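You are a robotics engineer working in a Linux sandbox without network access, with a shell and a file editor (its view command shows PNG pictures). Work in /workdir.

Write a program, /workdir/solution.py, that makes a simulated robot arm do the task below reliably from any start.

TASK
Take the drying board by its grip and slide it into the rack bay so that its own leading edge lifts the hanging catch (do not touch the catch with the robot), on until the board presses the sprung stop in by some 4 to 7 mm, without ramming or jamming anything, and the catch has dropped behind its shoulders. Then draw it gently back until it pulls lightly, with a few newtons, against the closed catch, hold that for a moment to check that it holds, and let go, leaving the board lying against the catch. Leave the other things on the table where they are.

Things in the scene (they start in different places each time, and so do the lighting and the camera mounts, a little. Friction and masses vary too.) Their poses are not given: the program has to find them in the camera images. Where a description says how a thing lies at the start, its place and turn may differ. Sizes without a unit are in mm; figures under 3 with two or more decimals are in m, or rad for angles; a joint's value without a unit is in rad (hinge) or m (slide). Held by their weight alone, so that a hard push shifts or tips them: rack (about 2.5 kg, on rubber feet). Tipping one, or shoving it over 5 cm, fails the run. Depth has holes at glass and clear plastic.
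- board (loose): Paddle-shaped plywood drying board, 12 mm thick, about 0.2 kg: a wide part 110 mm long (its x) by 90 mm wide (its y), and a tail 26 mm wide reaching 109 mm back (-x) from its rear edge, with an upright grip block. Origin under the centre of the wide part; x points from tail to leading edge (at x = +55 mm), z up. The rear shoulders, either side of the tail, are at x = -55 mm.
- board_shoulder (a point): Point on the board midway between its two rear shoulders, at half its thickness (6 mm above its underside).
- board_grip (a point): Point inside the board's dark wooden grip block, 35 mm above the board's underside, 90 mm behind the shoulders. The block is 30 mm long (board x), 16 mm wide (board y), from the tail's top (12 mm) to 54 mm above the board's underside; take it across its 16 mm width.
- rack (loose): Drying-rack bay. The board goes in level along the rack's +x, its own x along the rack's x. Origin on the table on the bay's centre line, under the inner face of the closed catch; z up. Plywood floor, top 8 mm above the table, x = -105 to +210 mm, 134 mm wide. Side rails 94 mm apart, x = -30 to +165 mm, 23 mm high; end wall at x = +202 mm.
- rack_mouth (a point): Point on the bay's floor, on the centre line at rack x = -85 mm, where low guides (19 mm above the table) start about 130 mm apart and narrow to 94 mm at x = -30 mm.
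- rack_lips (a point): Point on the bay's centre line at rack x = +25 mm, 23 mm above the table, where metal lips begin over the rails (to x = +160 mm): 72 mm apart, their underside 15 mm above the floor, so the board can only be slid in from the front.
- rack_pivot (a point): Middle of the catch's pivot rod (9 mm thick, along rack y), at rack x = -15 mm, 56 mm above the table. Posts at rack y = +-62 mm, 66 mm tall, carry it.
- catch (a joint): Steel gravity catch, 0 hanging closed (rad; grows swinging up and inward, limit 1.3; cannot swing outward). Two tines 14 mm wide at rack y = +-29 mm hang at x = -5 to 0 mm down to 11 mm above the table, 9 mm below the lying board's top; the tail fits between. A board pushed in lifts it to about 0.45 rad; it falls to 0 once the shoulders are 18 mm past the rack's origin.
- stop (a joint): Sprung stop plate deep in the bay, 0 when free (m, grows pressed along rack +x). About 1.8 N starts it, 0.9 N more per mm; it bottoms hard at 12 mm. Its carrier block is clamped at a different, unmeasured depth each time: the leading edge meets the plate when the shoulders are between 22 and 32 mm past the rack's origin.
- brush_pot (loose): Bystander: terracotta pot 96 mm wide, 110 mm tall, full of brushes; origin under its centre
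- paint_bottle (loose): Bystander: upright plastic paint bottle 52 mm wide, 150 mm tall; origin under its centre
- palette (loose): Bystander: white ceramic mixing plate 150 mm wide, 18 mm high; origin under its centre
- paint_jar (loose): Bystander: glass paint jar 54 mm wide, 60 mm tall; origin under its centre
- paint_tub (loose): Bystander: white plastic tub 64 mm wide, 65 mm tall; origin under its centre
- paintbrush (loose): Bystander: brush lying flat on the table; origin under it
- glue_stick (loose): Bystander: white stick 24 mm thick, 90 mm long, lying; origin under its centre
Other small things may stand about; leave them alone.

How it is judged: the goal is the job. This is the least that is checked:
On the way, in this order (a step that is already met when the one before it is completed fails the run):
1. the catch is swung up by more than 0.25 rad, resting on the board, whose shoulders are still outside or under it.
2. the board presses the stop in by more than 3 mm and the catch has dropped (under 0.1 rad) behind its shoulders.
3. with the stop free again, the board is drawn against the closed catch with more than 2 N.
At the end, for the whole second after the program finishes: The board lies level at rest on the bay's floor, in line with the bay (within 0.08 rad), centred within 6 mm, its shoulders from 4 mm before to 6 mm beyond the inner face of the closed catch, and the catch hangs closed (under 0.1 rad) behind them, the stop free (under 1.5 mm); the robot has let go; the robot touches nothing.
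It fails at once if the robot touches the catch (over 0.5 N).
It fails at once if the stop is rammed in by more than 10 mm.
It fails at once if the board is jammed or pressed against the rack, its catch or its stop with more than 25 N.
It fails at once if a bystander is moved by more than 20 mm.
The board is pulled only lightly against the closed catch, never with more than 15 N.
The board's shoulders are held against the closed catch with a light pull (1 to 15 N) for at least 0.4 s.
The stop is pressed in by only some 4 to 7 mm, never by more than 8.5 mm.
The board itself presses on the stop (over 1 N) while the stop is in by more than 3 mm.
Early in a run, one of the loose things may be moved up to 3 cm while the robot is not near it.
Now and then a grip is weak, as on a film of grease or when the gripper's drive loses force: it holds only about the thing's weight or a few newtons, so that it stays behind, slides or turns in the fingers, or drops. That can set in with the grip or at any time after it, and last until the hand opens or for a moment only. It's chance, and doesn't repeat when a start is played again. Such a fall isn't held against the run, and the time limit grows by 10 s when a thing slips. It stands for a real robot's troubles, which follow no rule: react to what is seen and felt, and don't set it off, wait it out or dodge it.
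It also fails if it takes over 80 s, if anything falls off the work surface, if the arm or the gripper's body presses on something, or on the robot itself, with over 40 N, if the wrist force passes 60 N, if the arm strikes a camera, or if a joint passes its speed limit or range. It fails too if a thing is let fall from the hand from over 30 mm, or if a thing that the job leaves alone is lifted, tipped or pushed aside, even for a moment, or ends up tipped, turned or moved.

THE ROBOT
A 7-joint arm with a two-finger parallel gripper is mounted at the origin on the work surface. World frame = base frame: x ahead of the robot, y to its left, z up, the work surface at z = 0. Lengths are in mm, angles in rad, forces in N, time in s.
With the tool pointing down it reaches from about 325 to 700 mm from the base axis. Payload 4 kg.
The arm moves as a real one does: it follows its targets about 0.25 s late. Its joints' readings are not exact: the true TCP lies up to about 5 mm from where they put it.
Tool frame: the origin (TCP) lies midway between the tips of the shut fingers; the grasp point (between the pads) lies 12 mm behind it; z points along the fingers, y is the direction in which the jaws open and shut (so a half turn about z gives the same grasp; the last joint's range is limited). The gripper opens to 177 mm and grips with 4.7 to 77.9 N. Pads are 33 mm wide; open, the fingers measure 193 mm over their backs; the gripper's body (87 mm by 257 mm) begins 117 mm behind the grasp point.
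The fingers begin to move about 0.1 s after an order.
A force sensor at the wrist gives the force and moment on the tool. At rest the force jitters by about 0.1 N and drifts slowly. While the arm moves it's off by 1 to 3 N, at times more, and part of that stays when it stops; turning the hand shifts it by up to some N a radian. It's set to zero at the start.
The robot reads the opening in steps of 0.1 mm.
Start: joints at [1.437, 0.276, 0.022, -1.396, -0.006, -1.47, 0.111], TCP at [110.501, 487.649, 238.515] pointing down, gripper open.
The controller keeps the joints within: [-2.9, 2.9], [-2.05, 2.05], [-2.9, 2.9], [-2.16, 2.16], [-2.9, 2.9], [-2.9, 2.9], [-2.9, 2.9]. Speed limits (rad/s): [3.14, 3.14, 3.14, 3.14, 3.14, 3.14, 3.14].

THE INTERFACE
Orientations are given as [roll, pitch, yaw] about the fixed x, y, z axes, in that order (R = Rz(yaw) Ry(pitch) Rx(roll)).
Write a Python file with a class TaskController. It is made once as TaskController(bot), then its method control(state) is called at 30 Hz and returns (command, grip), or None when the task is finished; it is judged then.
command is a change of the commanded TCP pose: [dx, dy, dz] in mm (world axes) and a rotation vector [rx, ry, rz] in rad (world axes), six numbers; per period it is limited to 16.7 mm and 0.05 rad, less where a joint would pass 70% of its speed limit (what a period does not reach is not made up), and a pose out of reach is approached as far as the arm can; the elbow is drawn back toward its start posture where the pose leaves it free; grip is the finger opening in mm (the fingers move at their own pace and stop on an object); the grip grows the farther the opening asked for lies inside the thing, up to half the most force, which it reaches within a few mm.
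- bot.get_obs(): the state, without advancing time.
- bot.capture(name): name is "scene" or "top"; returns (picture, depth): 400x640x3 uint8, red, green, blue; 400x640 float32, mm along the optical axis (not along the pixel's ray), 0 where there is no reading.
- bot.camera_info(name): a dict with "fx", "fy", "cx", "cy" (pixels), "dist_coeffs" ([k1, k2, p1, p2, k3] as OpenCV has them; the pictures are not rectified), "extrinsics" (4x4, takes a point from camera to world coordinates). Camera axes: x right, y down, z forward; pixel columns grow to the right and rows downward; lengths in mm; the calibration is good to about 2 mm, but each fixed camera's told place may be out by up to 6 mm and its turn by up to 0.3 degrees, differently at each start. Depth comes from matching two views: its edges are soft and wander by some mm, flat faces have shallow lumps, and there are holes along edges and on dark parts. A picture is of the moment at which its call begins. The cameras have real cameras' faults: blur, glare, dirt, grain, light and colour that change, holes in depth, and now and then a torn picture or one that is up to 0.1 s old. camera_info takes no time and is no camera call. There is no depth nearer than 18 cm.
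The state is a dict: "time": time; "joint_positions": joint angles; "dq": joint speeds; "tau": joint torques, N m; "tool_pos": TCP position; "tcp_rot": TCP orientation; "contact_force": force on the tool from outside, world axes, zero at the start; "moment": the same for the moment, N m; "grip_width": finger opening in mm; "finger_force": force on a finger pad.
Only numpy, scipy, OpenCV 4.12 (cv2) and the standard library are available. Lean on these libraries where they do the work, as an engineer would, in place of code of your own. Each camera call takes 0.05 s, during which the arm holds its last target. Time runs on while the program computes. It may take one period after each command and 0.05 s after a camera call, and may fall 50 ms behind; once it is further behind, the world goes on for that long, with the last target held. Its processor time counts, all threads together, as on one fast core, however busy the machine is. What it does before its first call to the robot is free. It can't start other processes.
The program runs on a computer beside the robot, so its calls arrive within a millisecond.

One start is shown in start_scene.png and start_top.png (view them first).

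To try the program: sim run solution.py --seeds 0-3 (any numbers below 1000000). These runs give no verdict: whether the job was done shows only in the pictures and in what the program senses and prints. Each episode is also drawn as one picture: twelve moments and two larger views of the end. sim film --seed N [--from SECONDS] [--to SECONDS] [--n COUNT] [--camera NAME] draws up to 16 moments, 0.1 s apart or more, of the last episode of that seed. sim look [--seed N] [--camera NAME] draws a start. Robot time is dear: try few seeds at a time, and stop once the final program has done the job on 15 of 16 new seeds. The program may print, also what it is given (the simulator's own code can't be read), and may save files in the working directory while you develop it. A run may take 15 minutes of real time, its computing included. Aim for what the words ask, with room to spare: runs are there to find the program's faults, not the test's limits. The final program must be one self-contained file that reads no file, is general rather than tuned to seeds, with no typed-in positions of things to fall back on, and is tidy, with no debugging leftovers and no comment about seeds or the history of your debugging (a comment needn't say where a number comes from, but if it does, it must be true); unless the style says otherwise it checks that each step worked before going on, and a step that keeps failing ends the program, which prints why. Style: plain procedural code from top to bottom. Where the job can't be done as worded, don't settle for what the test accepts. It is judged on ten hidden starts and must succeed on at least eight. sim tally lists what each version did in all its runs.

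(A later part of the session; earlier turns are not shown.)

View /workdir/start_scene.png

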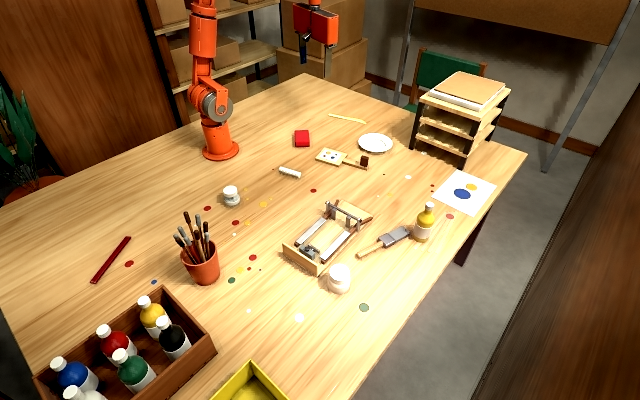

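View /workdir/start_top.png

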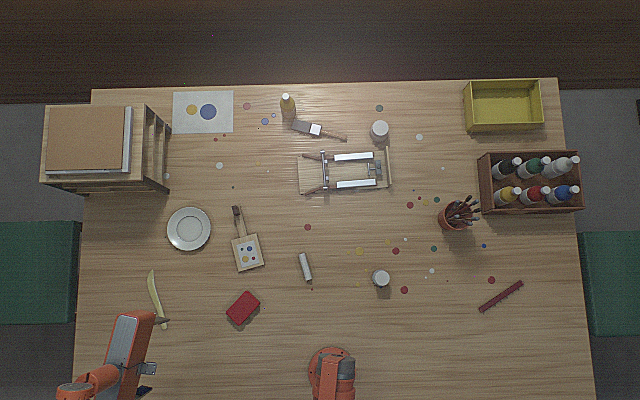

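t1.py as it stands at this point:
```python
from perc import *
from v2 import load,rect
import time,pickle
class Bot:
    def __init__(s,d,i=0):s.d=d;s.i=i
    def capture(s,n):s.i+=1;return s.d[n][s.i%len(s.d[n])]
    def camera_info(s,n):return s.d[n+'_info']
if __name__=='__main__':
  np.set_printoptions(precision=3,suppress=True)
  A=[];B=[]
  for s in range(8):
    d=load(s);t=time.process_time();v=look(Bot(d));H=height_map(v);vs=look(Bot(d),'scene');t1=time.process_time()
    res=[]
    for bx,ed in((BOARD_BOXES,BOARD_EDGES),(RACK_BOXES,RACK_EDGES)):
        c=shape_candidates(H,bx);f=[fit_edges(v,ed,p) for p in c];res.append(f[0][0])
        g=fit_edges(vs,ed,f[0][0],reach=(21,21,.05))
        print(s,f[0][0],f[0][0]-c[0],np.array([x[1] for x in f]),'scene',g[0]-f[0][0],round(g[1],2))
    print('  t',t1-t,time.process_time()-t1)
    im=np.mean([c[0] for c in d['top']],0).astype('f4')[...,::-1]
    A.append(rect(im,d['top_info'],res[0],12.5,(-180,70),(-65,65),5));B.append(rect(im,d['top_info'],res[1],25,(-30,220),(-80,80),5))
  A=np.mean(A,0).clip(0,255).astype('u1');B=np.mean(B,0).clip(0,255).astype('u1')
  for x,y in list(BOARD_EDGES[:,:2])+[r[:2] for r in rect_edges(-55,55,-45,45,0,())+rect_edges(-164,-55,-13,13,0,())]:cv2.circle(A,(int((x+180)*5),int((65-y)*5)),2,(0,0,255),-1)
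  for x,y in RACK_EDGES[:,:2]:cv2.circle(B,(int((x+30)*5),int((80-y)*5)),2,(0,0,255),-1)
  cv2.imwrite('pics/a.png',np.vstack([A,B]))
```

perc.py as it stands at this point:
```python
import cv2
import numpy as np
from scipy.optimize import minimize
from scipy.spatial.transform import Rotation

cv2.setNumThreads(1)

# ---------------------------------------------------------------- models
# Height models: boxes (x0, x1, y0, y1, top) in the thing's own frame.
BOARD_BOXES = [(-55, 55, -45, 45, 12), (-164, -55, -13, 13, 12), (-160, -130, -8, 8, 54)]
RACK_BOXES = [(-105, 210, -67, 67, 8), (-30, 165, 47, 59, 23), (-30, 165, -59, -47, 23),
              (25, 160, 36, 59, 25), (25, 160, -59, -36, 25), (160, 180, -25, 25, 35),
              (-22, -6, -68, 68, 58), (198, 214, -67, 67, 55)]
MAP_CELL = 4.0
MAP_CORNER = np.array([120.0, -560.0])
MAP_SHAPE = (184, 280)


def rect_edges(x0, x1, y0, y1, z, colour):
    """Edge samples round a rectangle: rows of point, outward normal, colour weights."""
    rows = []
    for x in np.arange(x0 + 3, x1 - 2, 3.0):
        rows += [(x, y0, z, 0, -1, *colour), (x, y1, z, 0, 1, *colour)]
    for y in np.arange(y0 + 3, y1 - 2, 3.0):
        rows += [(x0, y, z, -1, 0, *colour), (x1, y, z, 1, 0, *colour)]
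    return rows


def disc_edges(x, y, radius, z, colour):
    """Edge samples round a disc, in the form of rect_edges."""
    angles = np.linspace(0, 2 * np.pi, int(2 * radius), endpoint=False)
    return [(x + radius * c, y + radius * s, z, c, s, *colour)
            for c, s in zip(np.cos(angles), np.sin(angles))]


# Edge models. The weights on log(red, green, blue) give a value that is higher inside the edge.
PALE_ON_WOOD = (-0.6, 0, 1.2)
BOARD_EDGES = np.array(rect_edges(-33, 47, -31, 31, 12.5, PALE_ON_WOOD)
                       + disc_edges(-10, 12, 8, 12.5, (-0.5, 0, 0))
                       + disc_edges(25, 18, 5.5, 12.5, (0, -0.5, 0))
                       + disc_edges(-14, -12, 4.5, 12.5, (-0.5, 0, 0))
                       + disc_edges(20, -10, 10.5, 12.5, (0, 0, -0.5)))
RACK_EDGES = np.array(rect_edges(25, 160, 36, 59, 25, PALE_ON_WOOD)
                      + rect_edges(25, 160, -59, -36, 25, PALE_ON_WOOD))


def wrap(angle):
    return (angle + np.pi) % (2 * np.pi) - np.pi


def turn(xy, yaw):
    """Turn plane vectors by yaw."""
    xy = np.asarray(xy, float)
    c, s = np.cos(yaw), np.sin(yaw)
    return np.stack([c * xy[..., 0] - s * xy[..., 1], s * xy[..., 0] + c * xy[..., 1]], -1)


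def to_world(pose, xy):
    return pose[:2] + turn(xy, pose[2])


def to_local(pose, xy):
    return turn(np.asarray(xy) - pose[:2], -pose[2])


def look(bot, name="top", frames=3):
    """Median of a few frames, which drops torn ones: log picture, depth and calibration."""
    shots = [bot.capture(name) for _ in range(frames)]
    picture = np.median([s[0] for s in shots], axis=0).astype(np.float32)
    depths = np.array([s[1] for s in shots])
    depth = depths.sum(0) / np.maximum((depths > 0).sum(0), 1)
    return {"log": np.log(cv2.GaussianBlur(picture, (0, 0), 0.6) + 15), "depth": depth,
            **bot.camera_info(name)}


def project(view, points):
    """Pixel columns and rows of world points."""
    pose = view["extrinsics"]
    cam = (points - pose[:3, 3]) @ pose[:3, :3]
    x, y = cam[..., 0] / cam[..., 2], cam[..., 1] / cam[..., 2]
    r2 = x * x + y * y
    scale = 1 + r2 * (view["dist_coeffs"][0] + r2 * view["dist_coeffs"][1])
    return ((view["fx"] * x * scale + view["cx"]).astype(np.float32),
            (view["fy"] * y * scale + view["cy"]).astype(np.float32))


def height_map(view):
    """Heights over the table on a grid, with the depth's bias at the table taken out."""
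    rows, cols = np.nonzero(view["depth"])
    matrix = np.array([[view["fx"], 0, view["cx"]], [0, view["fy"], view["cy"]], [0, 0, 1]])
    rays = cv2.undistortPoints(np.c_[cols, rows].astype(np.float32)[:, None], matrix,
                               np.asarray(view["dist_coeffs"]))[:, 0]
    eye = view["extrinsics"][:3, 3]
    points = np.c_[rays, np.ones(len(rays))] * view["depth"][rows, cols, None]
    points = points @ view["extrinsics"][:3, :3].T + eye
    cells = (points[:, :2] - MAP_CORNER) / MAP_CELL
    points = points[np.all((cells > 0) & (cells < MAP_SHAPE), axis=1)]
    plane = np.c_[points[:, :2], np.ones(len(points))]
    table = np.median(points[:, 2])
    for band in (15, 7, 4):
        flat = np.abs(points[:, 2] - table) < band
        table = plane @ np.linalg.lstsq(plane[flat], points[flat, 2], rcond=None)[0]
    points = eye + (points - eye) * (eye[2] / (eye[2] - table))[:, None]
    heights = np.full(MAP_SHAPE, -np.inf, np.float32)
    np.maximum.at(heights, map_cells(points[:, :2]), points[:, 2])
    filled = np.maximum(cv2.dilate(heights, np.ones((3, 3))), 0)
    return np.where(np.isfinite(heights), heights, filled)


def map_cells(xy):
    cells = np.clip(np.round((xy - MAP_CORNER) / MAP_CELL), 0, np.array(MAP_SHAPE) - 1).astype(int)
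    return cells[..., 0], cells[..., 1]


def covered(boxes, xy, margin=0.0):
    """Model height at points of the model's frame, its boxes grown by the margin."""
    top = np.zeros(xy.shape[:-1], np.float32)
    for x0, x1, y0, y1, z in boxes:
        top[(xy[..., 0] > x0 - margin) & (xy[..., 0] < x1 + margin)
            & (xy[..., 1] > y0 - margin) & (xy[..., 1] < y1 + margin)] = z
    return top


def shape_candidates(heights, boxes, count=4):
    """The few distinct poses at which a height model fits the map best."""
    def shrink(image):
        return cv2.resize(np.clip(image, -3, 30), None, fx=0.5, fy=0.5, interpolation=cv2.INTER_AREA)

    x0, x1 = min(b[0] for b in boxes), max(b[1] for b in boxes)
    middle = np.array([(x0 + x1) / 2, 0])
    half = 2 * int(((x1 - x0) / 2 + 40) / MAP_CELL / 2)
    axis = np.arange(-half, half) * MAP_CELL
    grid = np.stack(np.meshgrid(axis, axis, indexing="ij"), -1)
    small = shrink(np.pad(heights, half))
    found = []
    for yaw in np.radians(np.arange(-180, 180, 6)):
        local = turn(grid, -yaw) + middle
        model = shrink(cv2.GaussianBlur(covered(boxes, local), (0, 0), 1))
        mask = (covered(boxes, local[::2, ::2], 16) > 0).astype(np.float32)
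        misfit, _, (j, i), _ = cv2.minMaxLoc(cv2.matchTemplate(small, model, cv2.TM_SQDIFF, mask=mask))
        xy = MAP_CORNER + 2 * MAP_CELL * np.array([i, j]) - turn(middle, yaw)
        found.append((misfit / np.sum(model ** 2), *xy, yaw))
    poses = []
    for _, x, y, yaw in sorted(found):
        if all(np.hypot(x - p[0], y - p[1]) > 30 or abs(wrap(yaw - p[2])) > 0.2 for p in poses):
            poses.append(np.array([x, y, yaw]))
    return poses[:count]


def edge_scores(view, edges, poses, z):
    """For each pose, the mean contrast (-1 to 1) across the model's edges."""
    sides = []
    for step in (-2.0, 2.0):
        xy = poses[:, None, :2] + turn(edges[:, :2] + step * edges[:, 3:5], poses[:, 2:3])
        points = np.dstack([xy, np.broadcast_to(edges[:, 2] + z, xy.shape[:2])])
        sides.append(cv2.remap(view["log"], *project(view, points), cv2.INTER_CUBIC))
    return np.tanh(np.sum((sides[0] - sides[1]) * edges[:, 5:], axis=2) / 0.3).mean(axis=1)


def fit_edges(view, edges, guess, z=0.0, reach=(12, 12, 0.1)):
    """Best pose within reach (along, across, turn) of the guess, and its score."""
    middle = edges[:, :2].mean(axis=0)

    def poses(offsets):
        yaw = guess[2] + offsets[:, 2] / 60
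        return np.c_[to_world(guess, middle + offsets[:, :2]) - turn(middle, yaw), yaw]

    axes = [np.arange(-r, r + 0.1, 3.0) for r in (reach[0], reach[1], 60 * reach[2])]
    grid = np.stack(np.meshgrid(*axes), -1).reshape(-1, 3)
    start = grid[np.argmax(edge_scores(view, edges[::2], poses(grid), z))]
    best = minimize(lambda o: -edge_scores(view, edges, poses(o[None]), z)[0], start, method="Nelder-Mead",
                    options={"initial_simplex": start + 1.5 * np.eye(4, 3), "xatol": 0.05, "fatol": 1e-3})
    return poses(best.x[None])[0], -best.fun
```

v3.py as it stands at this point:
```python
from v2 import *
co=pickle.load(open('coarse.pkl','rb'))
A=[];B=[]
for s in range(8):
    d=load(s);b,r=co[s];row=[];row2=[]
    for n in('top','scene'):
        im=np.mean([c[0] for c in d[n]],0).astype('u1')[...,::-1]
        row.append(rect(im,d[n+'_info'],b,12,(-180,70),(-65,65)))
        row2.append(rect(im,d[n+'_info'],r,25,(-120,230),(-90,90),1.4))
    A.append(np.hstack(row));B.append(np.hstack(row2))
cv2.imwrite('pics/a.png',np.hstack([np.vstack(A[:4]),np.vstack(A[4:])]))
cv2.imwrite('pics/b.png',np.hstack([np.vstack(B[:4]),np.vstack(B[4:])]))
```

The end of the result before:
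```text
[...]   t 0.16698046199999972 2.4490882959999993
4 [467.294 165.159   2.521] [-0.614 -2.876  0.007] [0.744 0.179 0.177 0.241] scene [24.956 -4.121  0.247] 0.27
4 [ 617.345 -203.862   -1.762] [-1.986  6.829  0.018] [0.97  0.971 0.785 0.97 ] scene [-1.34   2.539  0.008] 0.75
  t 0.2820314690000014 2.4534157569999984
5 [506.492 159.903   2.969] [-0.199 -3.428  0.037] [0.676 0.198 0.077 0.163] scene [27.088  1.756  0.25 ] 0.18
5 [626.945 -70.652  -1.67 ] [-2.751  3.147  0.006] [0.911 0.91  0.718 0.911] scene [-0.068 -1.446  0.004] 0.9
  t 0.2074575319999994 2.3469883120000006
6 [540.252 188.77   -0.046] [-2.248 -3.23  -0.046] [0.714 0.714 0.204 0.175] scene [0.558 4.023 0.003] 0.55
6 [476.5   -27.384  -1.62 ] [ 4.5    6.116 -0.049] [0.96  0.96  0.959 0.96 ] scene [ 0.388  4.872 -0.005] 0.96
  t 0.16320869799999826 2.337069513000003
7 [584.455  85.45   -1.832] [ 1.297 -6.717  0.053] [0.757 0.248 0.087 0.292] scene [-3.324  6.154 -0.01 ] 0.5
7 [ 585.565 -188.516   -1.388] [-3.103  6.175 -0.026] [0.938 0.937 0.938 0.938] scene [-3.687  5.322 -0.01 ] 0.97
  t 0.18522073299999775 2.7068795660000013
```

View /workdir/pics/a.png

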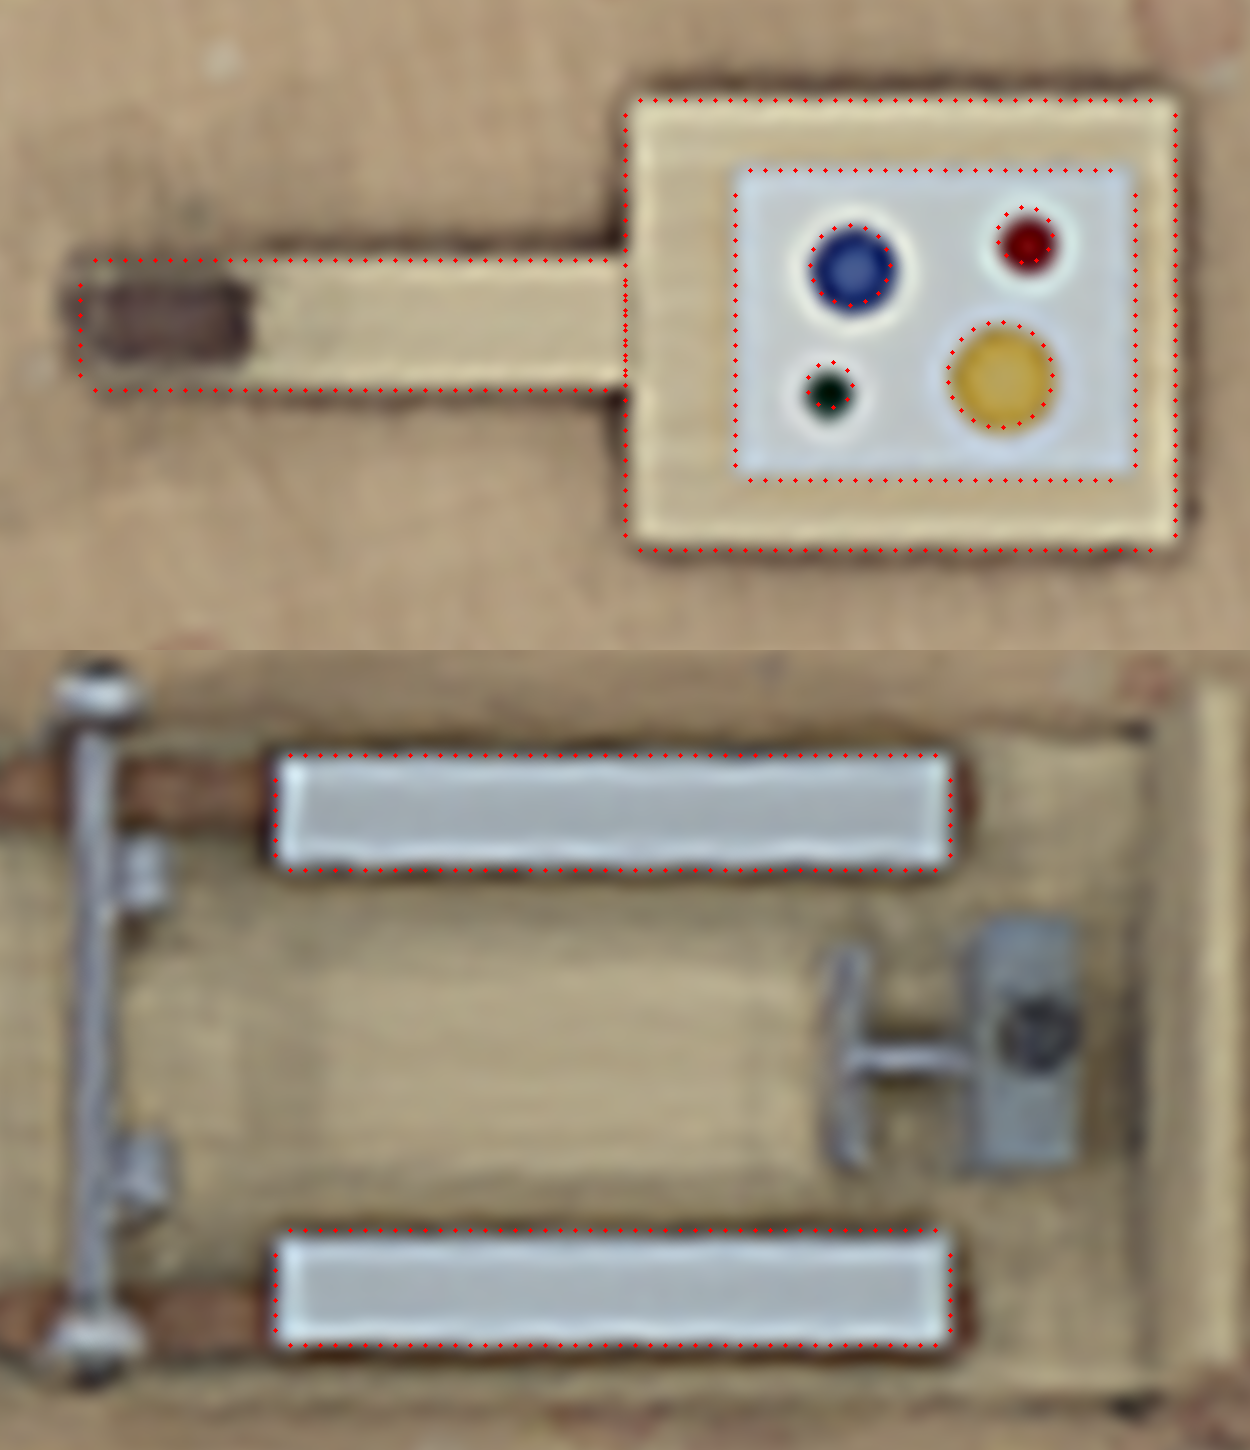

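```bash
cd /workdir; python3 - <<'E'
s=open('perc.py').read()
s=s.replace("rect_edges(-33, 47, -31, 31","rect_edges(-34, 46, -31, 31").replace("(-10, 12, 8,","(-10, 10, 9,").replace("(25, 18, 5.5,","(24, 15, 6,").replace("(-14, -12, 4.5,","(-15, -15, 5,").replace("(20, -10, 10.5,","(20, -12, 11,").replace("reach=(12, 12, 0.1)","reach=(15, 15, 0.1)")
open('perc.py','w').write(s)
E
OMP_NUM_THREADS=1 python3 t1.py | grep -v ' t '
cat perc.py > e1.py; cat >> e1.py <<'E'
import pickle
from types import SimpleNamespace
np.set_printoptions(precision=2,suppress=True)
LOG=[];PICS={}
def down(yaw): return Rotation.from_euler('xyz',[np.pi,0,yaw])
def step(h,pos,yaw):
    r=down(yaw);c=np.r_[pos-h.pos,(r*h.rot.inv()).as_rotvec()];h.pos=np.array(pos,float);h.rot=r;h.yaw=yaw
    yield c,h.grip
def wait(h,t):
    for _ in range(int(t*30)): yield np.zeros(6),h.grip
def move(h,pos,yaw,v=250,w=1.0):
    p0,y0=h.pos.copy(),h.yaw;n=int(30*max(1.6*np.linalg.norm(pos-p0)/v,1.6*abs(yaw-y0)/w,.4))
    for i in range(1,n+1):
        s=.5-.5*np.cos(np.pi*i/n);yield from step(h,p0+s*(pos-p0),y0+s*(yaw-y0))
    yield from wait(h,.6)
    o=h.bot.get_obs();print(h.tag,round(o['time'],1),'err',o['tool_pos']-h.pos,1000*(Rotation.from_euler('xyz',o['tcp_rot'])*h.rot.inv()).as_rotvec(),'F',o['contact_force'],o['moment'],o['grip_width'],o['finger_force'],o['joint_positions'])
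def snap(h,k):
    PICS[k]={n:h.bot.capture(n) for n in('top','scene')}
def find(v,H,bx,ed): return max((fit_edges(v,ed,p) for p in shape_candidates(H,bx)),key=lambda f:f[1])
def script(bot,h):
    v=look(bot);H=height_map(v);b,_=find(v,H,BOARD_BOXES,BOARD_EDGES);r,_=find(v,H,RACK_BOXES,RACK_EDGES);print(b,r,bot.get_obs()['time'])
    h.b=b;h.r=r
    g=to_world(b,(-147,0));e=to_world(r,(-120,0));d=wrap(r[2]-b[2])
    y=min((b[2]+k*np.pi for k in range(-3,4)),key=lambda y:max(abs(np.arctan2(g[1],g[0])-y),abs(np.arctan2(e[1],e[0])-y-d)))
    h.grip=60;h.tag='hover'
    yield from move(h,np.r_[g,130],y);snap(h,'hover')
    b2,s=fit_edges(look(bot),BOARD_EDGES,b,reach=(33,33,.2));print('relook',b2-b,s);g=to_world(b2,(-147,0));y+=b2[2]-b[2];b=b2
    h.tag='down';yield from move(h,np.r_[g,27],y,v=150)
    h.tag='close';h.grip=0;yield from wait(h,1);yield from move(h,h.pos,y);snap(h,'grasp')
    b2,s=fit_edges(look(bot),BOARD_EDGES,b);print('grasped',to_local(b,b2[:2]),b2[2]-b[2],s)
    h.tag='lift';yield from move(h,np.r_[g,27+75],y)
    r,s=fit_edges(look(bot),RACK_EDGES,r,reach=(33,33,.2));print(r,s)
    y+=wrap(r[2]-b[2]);h.tag='carry';yield from move(h,np.r_[to_world(r,(-55-202,0)),102],y)
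    h.tag='low';yield from move(h,np.r_[h.pos[:2],27+8+16],y);snap(h,'mouth')
    v=look(bot);b2,s=fit_edges(v,BOARD_EDGES,np.r_[to_world(r,(-110,0)),r[2]],z=24);r2,s2=fit_edges(v,RACK_EDGES,r);l=to_local(r2,b2[:2]);print('mouth',l,wrap(b2[2]-r2[2]),s,s2,r2-r)
    h.tag='align';yield from move(h,np.r_[h.pos[:2]+turn((-110-l[0],-l[1]),r[2]),27+8+5],y)
    h.tag='touch';F0=bot.get_obs()['contact_force']
    while bot.get_obs()['contact_force'][2]-F0[2]<4 and h.pos[2]>30: yield from step(h,h.pos-(0,0,.1),y)
    yield from move(h,h.pos,y);h.tag='up'
    yield from move(h,h.pos+(0,0,1.5),y)
    h.tag='in';u=np.r_[turn((1,0),r[2]),0];p0=h.pos.copy();F0=bot.get_obs()['contact_force']
    X=lambda:(h.pos-p0)@u-165
    while X()<10 and np.linalg.norm(bot.get_obs()['contact_force']-F0)<12: yield from step(h,h.pos+u*1.0,y)
    yield from move(h,h.pos,y);snap(h,'in');h.tag='stop';F0=bot.get_obs()['contact_force']
    while X()<39 and (bot.get_obs()['contact_force']-F0)@u>-6: yield from step(h,h.pos+u*.15,y)
    yield from move(h,h.pos,y);snap(h,'stop');h.tag='back';print(X())
    while X()>8: yield from step(h,h.pos-u*.4,y)
    F0=bot.get_obs()['contact_force']
    while X()>-6 and (bot.get_obs()['contact_force']-F0)@u<4: yield from step(h,h.pos-u*.1,y)
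    h.tag='hold';yield from move(h,h.pos,y);print(X());snap(h,'hold')
    h.grip=50;h.tag='open';yield from wait(h,1);yield from move(h,h.pos+(0,0,150),y);snap(h,'end')
    v=look(bot);b2,s=fit_edges(v,BOARD_EDGES,np.r_[to_world(r,(55,0)),r[2]],z=8);r2,s2=fit_edges(v,RACK_EDGES,r);print('end',to_local(r2,b2[:2]),wrap(b2[2]-r2[2]),s,s2,r2-r)
    pickle.dump((LOG,PICS,r),open(f'/workdir/log_{int(h.b[0])}.pkl','wb'));print(int(h.b[0]))
class TaskController:
    def __init__(s,bot):
        o=bot.get_obs();s.h=SimpleNamespace(bot=bot,pos=o['tool_pos'].copy(),rot=Rotation.from_euler('xyz',o['tcp_rot']),yaw=o['tcp_rot'][2],grip=177,tag='');s.g=script(bot,s.h)
    def control(s,st):
        LOG.append((s.h.tag,s.h.pos.copy(),st));return next(s.g,None)
E
sim run e1.py --seeds 0-1; ls pics . run
```

```text
0 [361.53  280.351   2.819] [-2.637 -0.49  -0.009] [0.741 0.519 0.187 0.519] scene [  2.416 -14.228  -0.032] 0.23
0 [641.06  -66.228  -1.542] [ 6.757  7.571 -0.076] [0.922 0.923 0.923 0.922] scene [-12.537   4.948   0.002] 0.65
1 [581.    198.126  -1.645] [ 2.697 -3.672  0.03 ] [0.75  0.19  0.539 0.539] scene [  5.766 -10.726   0.002] 0.35
1 [ 591.879 -136.162   -1.372] [-4.79  10.529 -0.011] [0.911 0.911 0.911 0.912] scene [  5.86  -11.013   0.004] 0.79
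2 [517.012 146.223  -2.839] [ 0.844  3.065 -0.012] [0.71  0.183 0.5   0.5  ] scene [-10.981   5.471  -0.022] 0.32
2 [ 499.778 -185.859   -1.396] [-0.89   8.832 -0.034] [0.841 0.841 0.841 0.841] scene [-6.532  4.06  -0.006] 0.68
3 [611.868 147.833   0.068] [-2.334 -1.864 -0.037] [0.793 0.189 0.793 0.793] scene [-16.277 -15.366  -0.092] 0.18
3 [ 481.056 -123.145   -1.53 ] [-6.944  6.355  0.04 ] [0.889 0.889 0.889 0.71 ] scene [18.663  4.657 -0.002] 0.32
4 [466.218 164.908   2.518] [-1.691 -3.126  0.004] [0.783 0.22  0.185 0.21 ] scene [25.137 -4.426  0.268] 0.28
4 [ 617.345 -203.862   -1.762] [-1.986  6.829  0.018] [0.97  0.971 0.785 0.97 ] scene [-1.34   2.539  0.008] 0.75
5 [505.663 159.105   2.964] [-1.028 -4.226  0.032] [0.682 0.142 0.115 0.449] scene [22.999  5.604  0.075] 0.13
5 [626.945 -70.652  -1.67 ] [-2.751  3.147  0.006] [0.911 0.91  0.718 0.911] scene [-0.068 -1.446  0.004] 0.9
6 [541.029 189.675  -0.053] [-1.471 -2.325 -0.053] [0.735 0.735 0.202 0.163] scene [0.8   4.485 0.015] 0.56
6 [476.5   -27.384  -1.62 ] [ 4.5    6.116 -0.049] [0.96  0.96  0.959 0.96 ] scene [ 0.388  4.872 -0.005] 0.96
7 [585.234  84.48   -1.831] [ 2.075 -7.687  0.054] [0.801 0.801 0.084 0.26 ] scene [-2.495  6.25  -0.01 ] 0.53
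7 [ 585.565 -188.516   -1.388] [-3.103  6.175 -0.026] [0.938 0.937 0.938 0.938] scene [-3.687  5.322 -0.01 ] 0.97
seed 0: ran (48.55 s, 0.95 s of it while the program computed)
  peaks (forces smoothed over 0.04 s; joint_speed as a share of its limit): {'wrist_N': 43.04, 'joint_speed': 0.31}
  printed:
    [361.53 280.35   2.82] [641.02 -65.85  -1.54] 0.8917
    hover 4.6 err [ 3.48 -0.39  1.66] [-1.78 -2.56 -3.78] F [ 3.27 -4.57 -0.08] [-0.18 -0.11 -0.05] 59.976 0.0 [ 0.67  0.5  -0.21 -1.39  0.1  -1.26  0.78]
    relook [ 18.04 -27.55  -0.06] 0.12819715066524215
    down 6.7 err [ 2.82 -1.19  2.05] [-0.21 -2.74 -5.03] F [ 3.61 -5.22  0.03] [-0.18 -0.13 -0.04] 59.976 0.0 [ 0.53  0.57 -0.11 -1.56  0.07 -1.01  0.79]
    close 8.7 err [ 2.39 -1.43  2.21] [-1.77 -2.03 -4.68] F [ 3.07 -5.2  -0.06] [-0.18 -0.11 -0.06] 0.441 0.0 [ 0.49  0.56 -0.05 -1.57  0.03 -1.01  0.83]
    grasped [2.26 1.33] -0.11988633564868367 0.0045352431785157556
    lift 10.0 err [ 2.2  -1.51  1.35] [-1.99 -1.49 -4.69] F [ 2.62 -5.07 -0.02] [-0.18 -0.11 -0.05] 0.441 0.0 [ 0.47  0.48 -0.02 -1.48  0.01 -1.18  0.84]
    [641.02 -65.85  -1.54] 0.9365699488036799
    carry 14.0 err [ 2.18 -0.67  2.27] [ 3.25 -0.54 -3.26] F [-1.56  0.03  0.61] [-0.01  0.05 -0.  ] 0.441 0.0 [ 0.21  0.67  0.29 -1.14 -0.18 -1.35 -1.11]
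    low 15.0 err [ 2.49 -1.64  2.73] [ 2.68 -0.89 -5.03] F [-1.1   0.15  0.19] [ 0.    0.04 -0.  ] 0.441 0.0 [ 0.25  0.71  0.22 -1.2  -0.15 -1.24 -1.13]
    mouth [-102.08   18.83] 0.017227131523360306 0.03498063575228403 0.9231623392710359 [0. 0. 0.]
    align 16.2 err [ 2.54 -1.4   2.33] [ 2.51 -0.81 -5.08] F [-0.96  0.14  0.  ] [ 0.01  0.03 -0.01] 0.441 0.0 [ 0.29  0.69  0.17 -1.27 -0.11 -1.18 -1.13]
    touch 20.6 err [ 2.48 -1.39  2.26] [ 2.65 -0.94 -4.68] F [-0.93  0.14  0.03] [ 0.01  0.03 -0.  ] 0.441 0.0 [ 0.33  0.71  0.1  -1.27 -0.07 -1.16 -1.16]
    up 21.6 err [ 1.99 -1.57  1.47] [ 2.16  0.34 -4.63] F [-1.24  0.5   0.07] [ 0.01  0.04 -0.01] 0.441 0.0 [ 0.34  0.71  0.1  -1.26 -0.07 -1.17 -1.16]
    in 28.4 err [ 2.26 -2.37  2.29] [ 2.36 -0.69 -6.4 ] F [-1.05  0.19  0.06] [ 0.01  0.04 -0.01] 0.441 0.0 [ 0.08  0.66  0.06 -1.35 -0.04 -1.12 -1.45]
    stop 36.0 err [ 2.39 -1.36  2.22] [ 2.75 -0.78 -4.72] F [-0.97  0.19  0.07] [0.   0.03 0.01] 0.441 0.0 [ 0.03  0.67  0.07 -1.35 -0.04 -1.12 -1.49]
    39.10000000000093
    hold 44.3 err [ 2.37 -1.44  2.2 ] [ 2.6  -0.79 -4.77] F [-1.06  0.17  0.  ] [ 0.01  0.03 -0.  ] 0.441 0.0 [ 0.1   0.66  0.07 -1.35 -0.04 -1.12 -1.42]
    -6.099999999998801
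    open 47.0 err [ 2.29 -1.34  1.51] [ 2.77 -0.22 -4.69] F [-0.94  0.49 -0.23] [ 0.02  0.03 -0.  ] 49.98 0.0 [ 0.09  0.56  0.1  -1.11 -0.05 -1.47 -1.42]
    end [72.89  0.9 ] -0.00028800409863549703 0.13555258907054393 0.9225512638261023 [0. 0. 0.]
    361
seed 1: ran (44.87 s, 0.97 s of it while the program computed)
  peaks (forces smoothed over 0.04 s; joint_speed as a share of its limit): {'wrist_N': 11.69, 'joint_speed': 0.25}
  printed:
    [581.   198.13  -1.65] [ 591.78 -135.84   -1.37] 0.9
    hover 4.8 err [ 2.25 -1.19  2.26] [ 2.62 -1.13 -3.57] F [0.24 0.4  0.09] [-0.    0.02 -0.01] 59.976 0.0 [ 0.56  0.75  0.08 -0.93 -0.06 -1.47 -0.86]
    relook [ -8.95 -18.55  -0.01] 0.7563280821298098
    down 6.8 err [ 2.81 -2.29  2.58] [ 2.69 -1.08 -6.52] F [ 0.35  0.41 -0.26] [ 0.01 -0.01 -0.01] 59.976 0.0 [ 0.54  0.77  0.07 -1.17 -0.05 -1.2  -0.87]
    close 8.8 err [ 2.11 -1.54  1.86] [ 0.53  0.19 -3.87] F [-1.64 -0.47 11.17] [-0.1   0.57 -0.07] 15.876000000000001 38.80542755126953 [ 0.54  0.77  0.09 -1.17 -0.07 -1.2  -0.86]
    grasped [ 0.05 -1.87] -0.0035633942640913574 0.7580566748909187
    lift 10.2 err [ 2.19 -1.45  1.07] [ 2.25 -0.33 -4.48] F [ 0.4   0.18 -2.06] [ 0.25 -0.02 -0.02] 15.876000000000001 38.93407702445984 [ 0.53  0.71  0.11 -1.07 -0.07 -1.36 -0.86]
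    [ 591.79 -135.82   -1.37] 0.9087517442193621
    carry 12.3 err [ 2.39 -1.21  2.26] [ 2.58 -0.   -5.18] F [ 0.98  0.65 -2.39] [ 0.26  0.06 -0.02] 15.876000000000001 38.933976888656616 [ 0.27  0.46  0.05 -1.49 -0.02 -1.19 -1.44]
    low 13.3 err [ 2.56 -1.37  2.84] [ 2.79 -0.82 -4.64] F [ 0.93  1.03 -2.37] [ 0.25  0.05 -0.01] 15.876000000000001 38.93418610095978 [ 0.28  0.51  0.04 -1.56 -0.02 -1.07 -1.45]
    mouth [-110.99   -2.77] -0.010108505642063115 0.7482145248404858 0.9050707590547695 [0. 0. 0.]
    align 14.6 err [ 2.39 -1.73  2.31] [ 2.61 -0.31 -5.18] F [ 0.55  1.04 -2.51] [ 0.25  0.04 -0.  ] 15.876000000000001 38.933976888656616 [ 0.28  0.53  0.03 -1.56 -0.02 -1.05 -1.45]
    touch 17.8 err [ 2.45 -0.91  2.24] [ 2.77 -0.74 -3.5 ] F [0.74 1.14 3.35] [-0.59 -0.03 -0.01] 15.876000000000001 38.94959628582001 [ 0.28  0.54  0.02 -1.57 -0.01 -1.03 -1.46]
    up 18.8 err [ 2.16 -1.26  0.95] [ 3.03  0.34 -1.87] F [0.71 2.2  2.81] [-0.09 -0.05  0.03] 15.876000000000001 38.94626319408417 [ 0.28  0.54  0.02 -1.57 -0.01 -1.03 -1.46]
    in 25.6 err [ 2.49 -1.38  2.27] [ 2.7  -0.38 -4.08] F [0.26 2.56 2.47] [ 0.71  0.23 -0.02] 15.876000000000001 38.94517421722412 [-0.03  0.59  0.03 -1.48 -0.02 -1.07 -1.76]
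    stop 32.5 err [2.22 2.72 2.26] [ 6.66  0.9  -7.56] F [-1.9   8.85  7.8 ] [ 1.99  0.57 -0.01] 15.876000000000001 38.946958780288696 [-0.08  0.6   0.04 -1.45 -0.02 -1.09 -1.79]
    36.94999999999959
    hold 40.6 err [  5.43 -14.15   2.27] [-10.91  -4.11 -10.43] F [ 1.96 -2.22  6.5 ] [-0.47 -0.22  0.09] 15.876000000000001 38.94568383693695 [-0.02  0.58  0.03 -1.49 -0.03 -1.06 -1.73]
    -6.050000000000978
    open 43.2 err [ 2.19 -1.38  1.56] [ 2.92  0.29 -4.75] F [ 0.67  1.03 -0.01] [ 0.01 -0.01 -0.01] 49.98 0.0 [-0.02  0.47  0.06 -1.26 -0.03 -1.42 -1.73]
    end [61.3  -0.76] -0.019088832421691126 0.7699254364038632 0.8533690760479071 [-0.73 -0.61  0.  ]
    581
seed 0 drawn, picture: /workdir/pics/film_10_0.png
seed 1 drawn, picture: /workdir/pics/film_10_1.png
2 run
.:
cap.py
coarse.pkl
data
e1.py
log_361.pkl
log_581.pkl
perc.py
pics
start_scene.png
start_top.png
t1.py
v1.py
v2.py
v3.py

pics:
a.png
b.png
film_10_0.png
film_10_1.png
scene.png
top.png
ls: cannot access 'run': No such file or directory
```

View /workdir/pics/film_10_1.png

```bash
cd /workdir; cat > pl.py <<'E'
import numpy as np,cv2
def plot(series,t,fn,W=1800,Hh=200,marks=()):
    out=[]
    for name,ys in series:
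        ys=np.atleast_2d(np.array(ys).T).astype(float);im=np.full((Hh,W,3),255,'u1');lo,hi=ys.min(),ys.max()+1e-6
        X=lambda t_:50+(t_-t[0])/(t[-1]-t[0])*(W-60);Y=lambda y:Hh-10-(y-lo)/(hi-lo)*(Hh-20)
        st=10**np.floor(np.log10((hi-lo)/2.5));st*=1 if (hi-lo)/st<8 else 2 if (hi-lo)/st<16 else 5
        for g in np.arange(np.ceil(lo/st)*st,hi,st):
            cv2.line(im,(50,int(Y(g))),(W,int(Y(g))),(220,)*3);cv2.putText(im,f'{g:.4g}',(0,int(Y(g))+4),0,.4,(0,0,0))
        for g in np.arange(np.ceil(t[0]),t[-1]):
            cv2.line(im,(int(X(g)),0),(int(X(g)),Hh),(230,)*3);cv2.putText(im,f'{g:.0f}',(int(X(g)),Hh-2),0,.35,(0,0,0))
        for y,c in zip(ys,[(0,0,220),(0,150,0),(220,0,0),(0,0,0)]):cv2.polylines(im,[np.c_[X(t),Y(y)].astype('i4')],False,c,1,cv2.LINE_AA)
        cv2.putText(im,name,(60,14),0,.5,(0,0,0));im[-1]=0;out.append(im)
    cv2.imwrite(fn,np.vstack(out))
E
cat > t2.py <<'E'
from pl import *;from perc import *;import pickle
L,P,r=pickle.load(open('log_581.pkl','rb'));L=[l for l in L if l[2]['time']>13]
t=np.array([l[2]['time'] for l in L]);R=Rotation.from_euler('z',r[2]).as_matrix();g=lambda k:np.array([l[2][k] for l in L])
c=np.array([l[1] for l in L])
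plot([('x',((g('tool_pos')-np.r_[r[:2],0])@R)[:,0]+92),('z',np.c_[c[:,2]+2.2,g('tool_pos')[:,2]]),('err',(g('tool_pos')-c-(2.35,-1.4,2.25))@R),('F',g('contact_force')@R),('M',g('moment')@R),('pitch',1000*(Rotation.from_euler('xyz',g('tcp_rot'))*Rotation.from_euler('xyz',[np.pi,0,r[2]+np.pi]).inv()).as_rotvec()@R[:,:2])],t,'pics/a.png')
rows=[]
for f in('581','361'):
    P=pickle.load(open(f'log_{f}.pkl','rb'))[1];ks=['hover','grasp','mouth','in','hold']
    rows+=[np.hstack([P[k][n][0][70:330,150:430,::-1] if n=='top' else P[k][n][0][40:300,230:510,::-1] for k in ks]) for n in('top','scene')]
cv2.imwrite('pics/b.png',cv2.resize(np.vstack(rows),None,fx=1.4,fy=1.4,interpolation=cv2.INTER_CUBIC))
E
python3 t2.py
```

View /workdir/pics/a.png

View /workdir/pics/b.png

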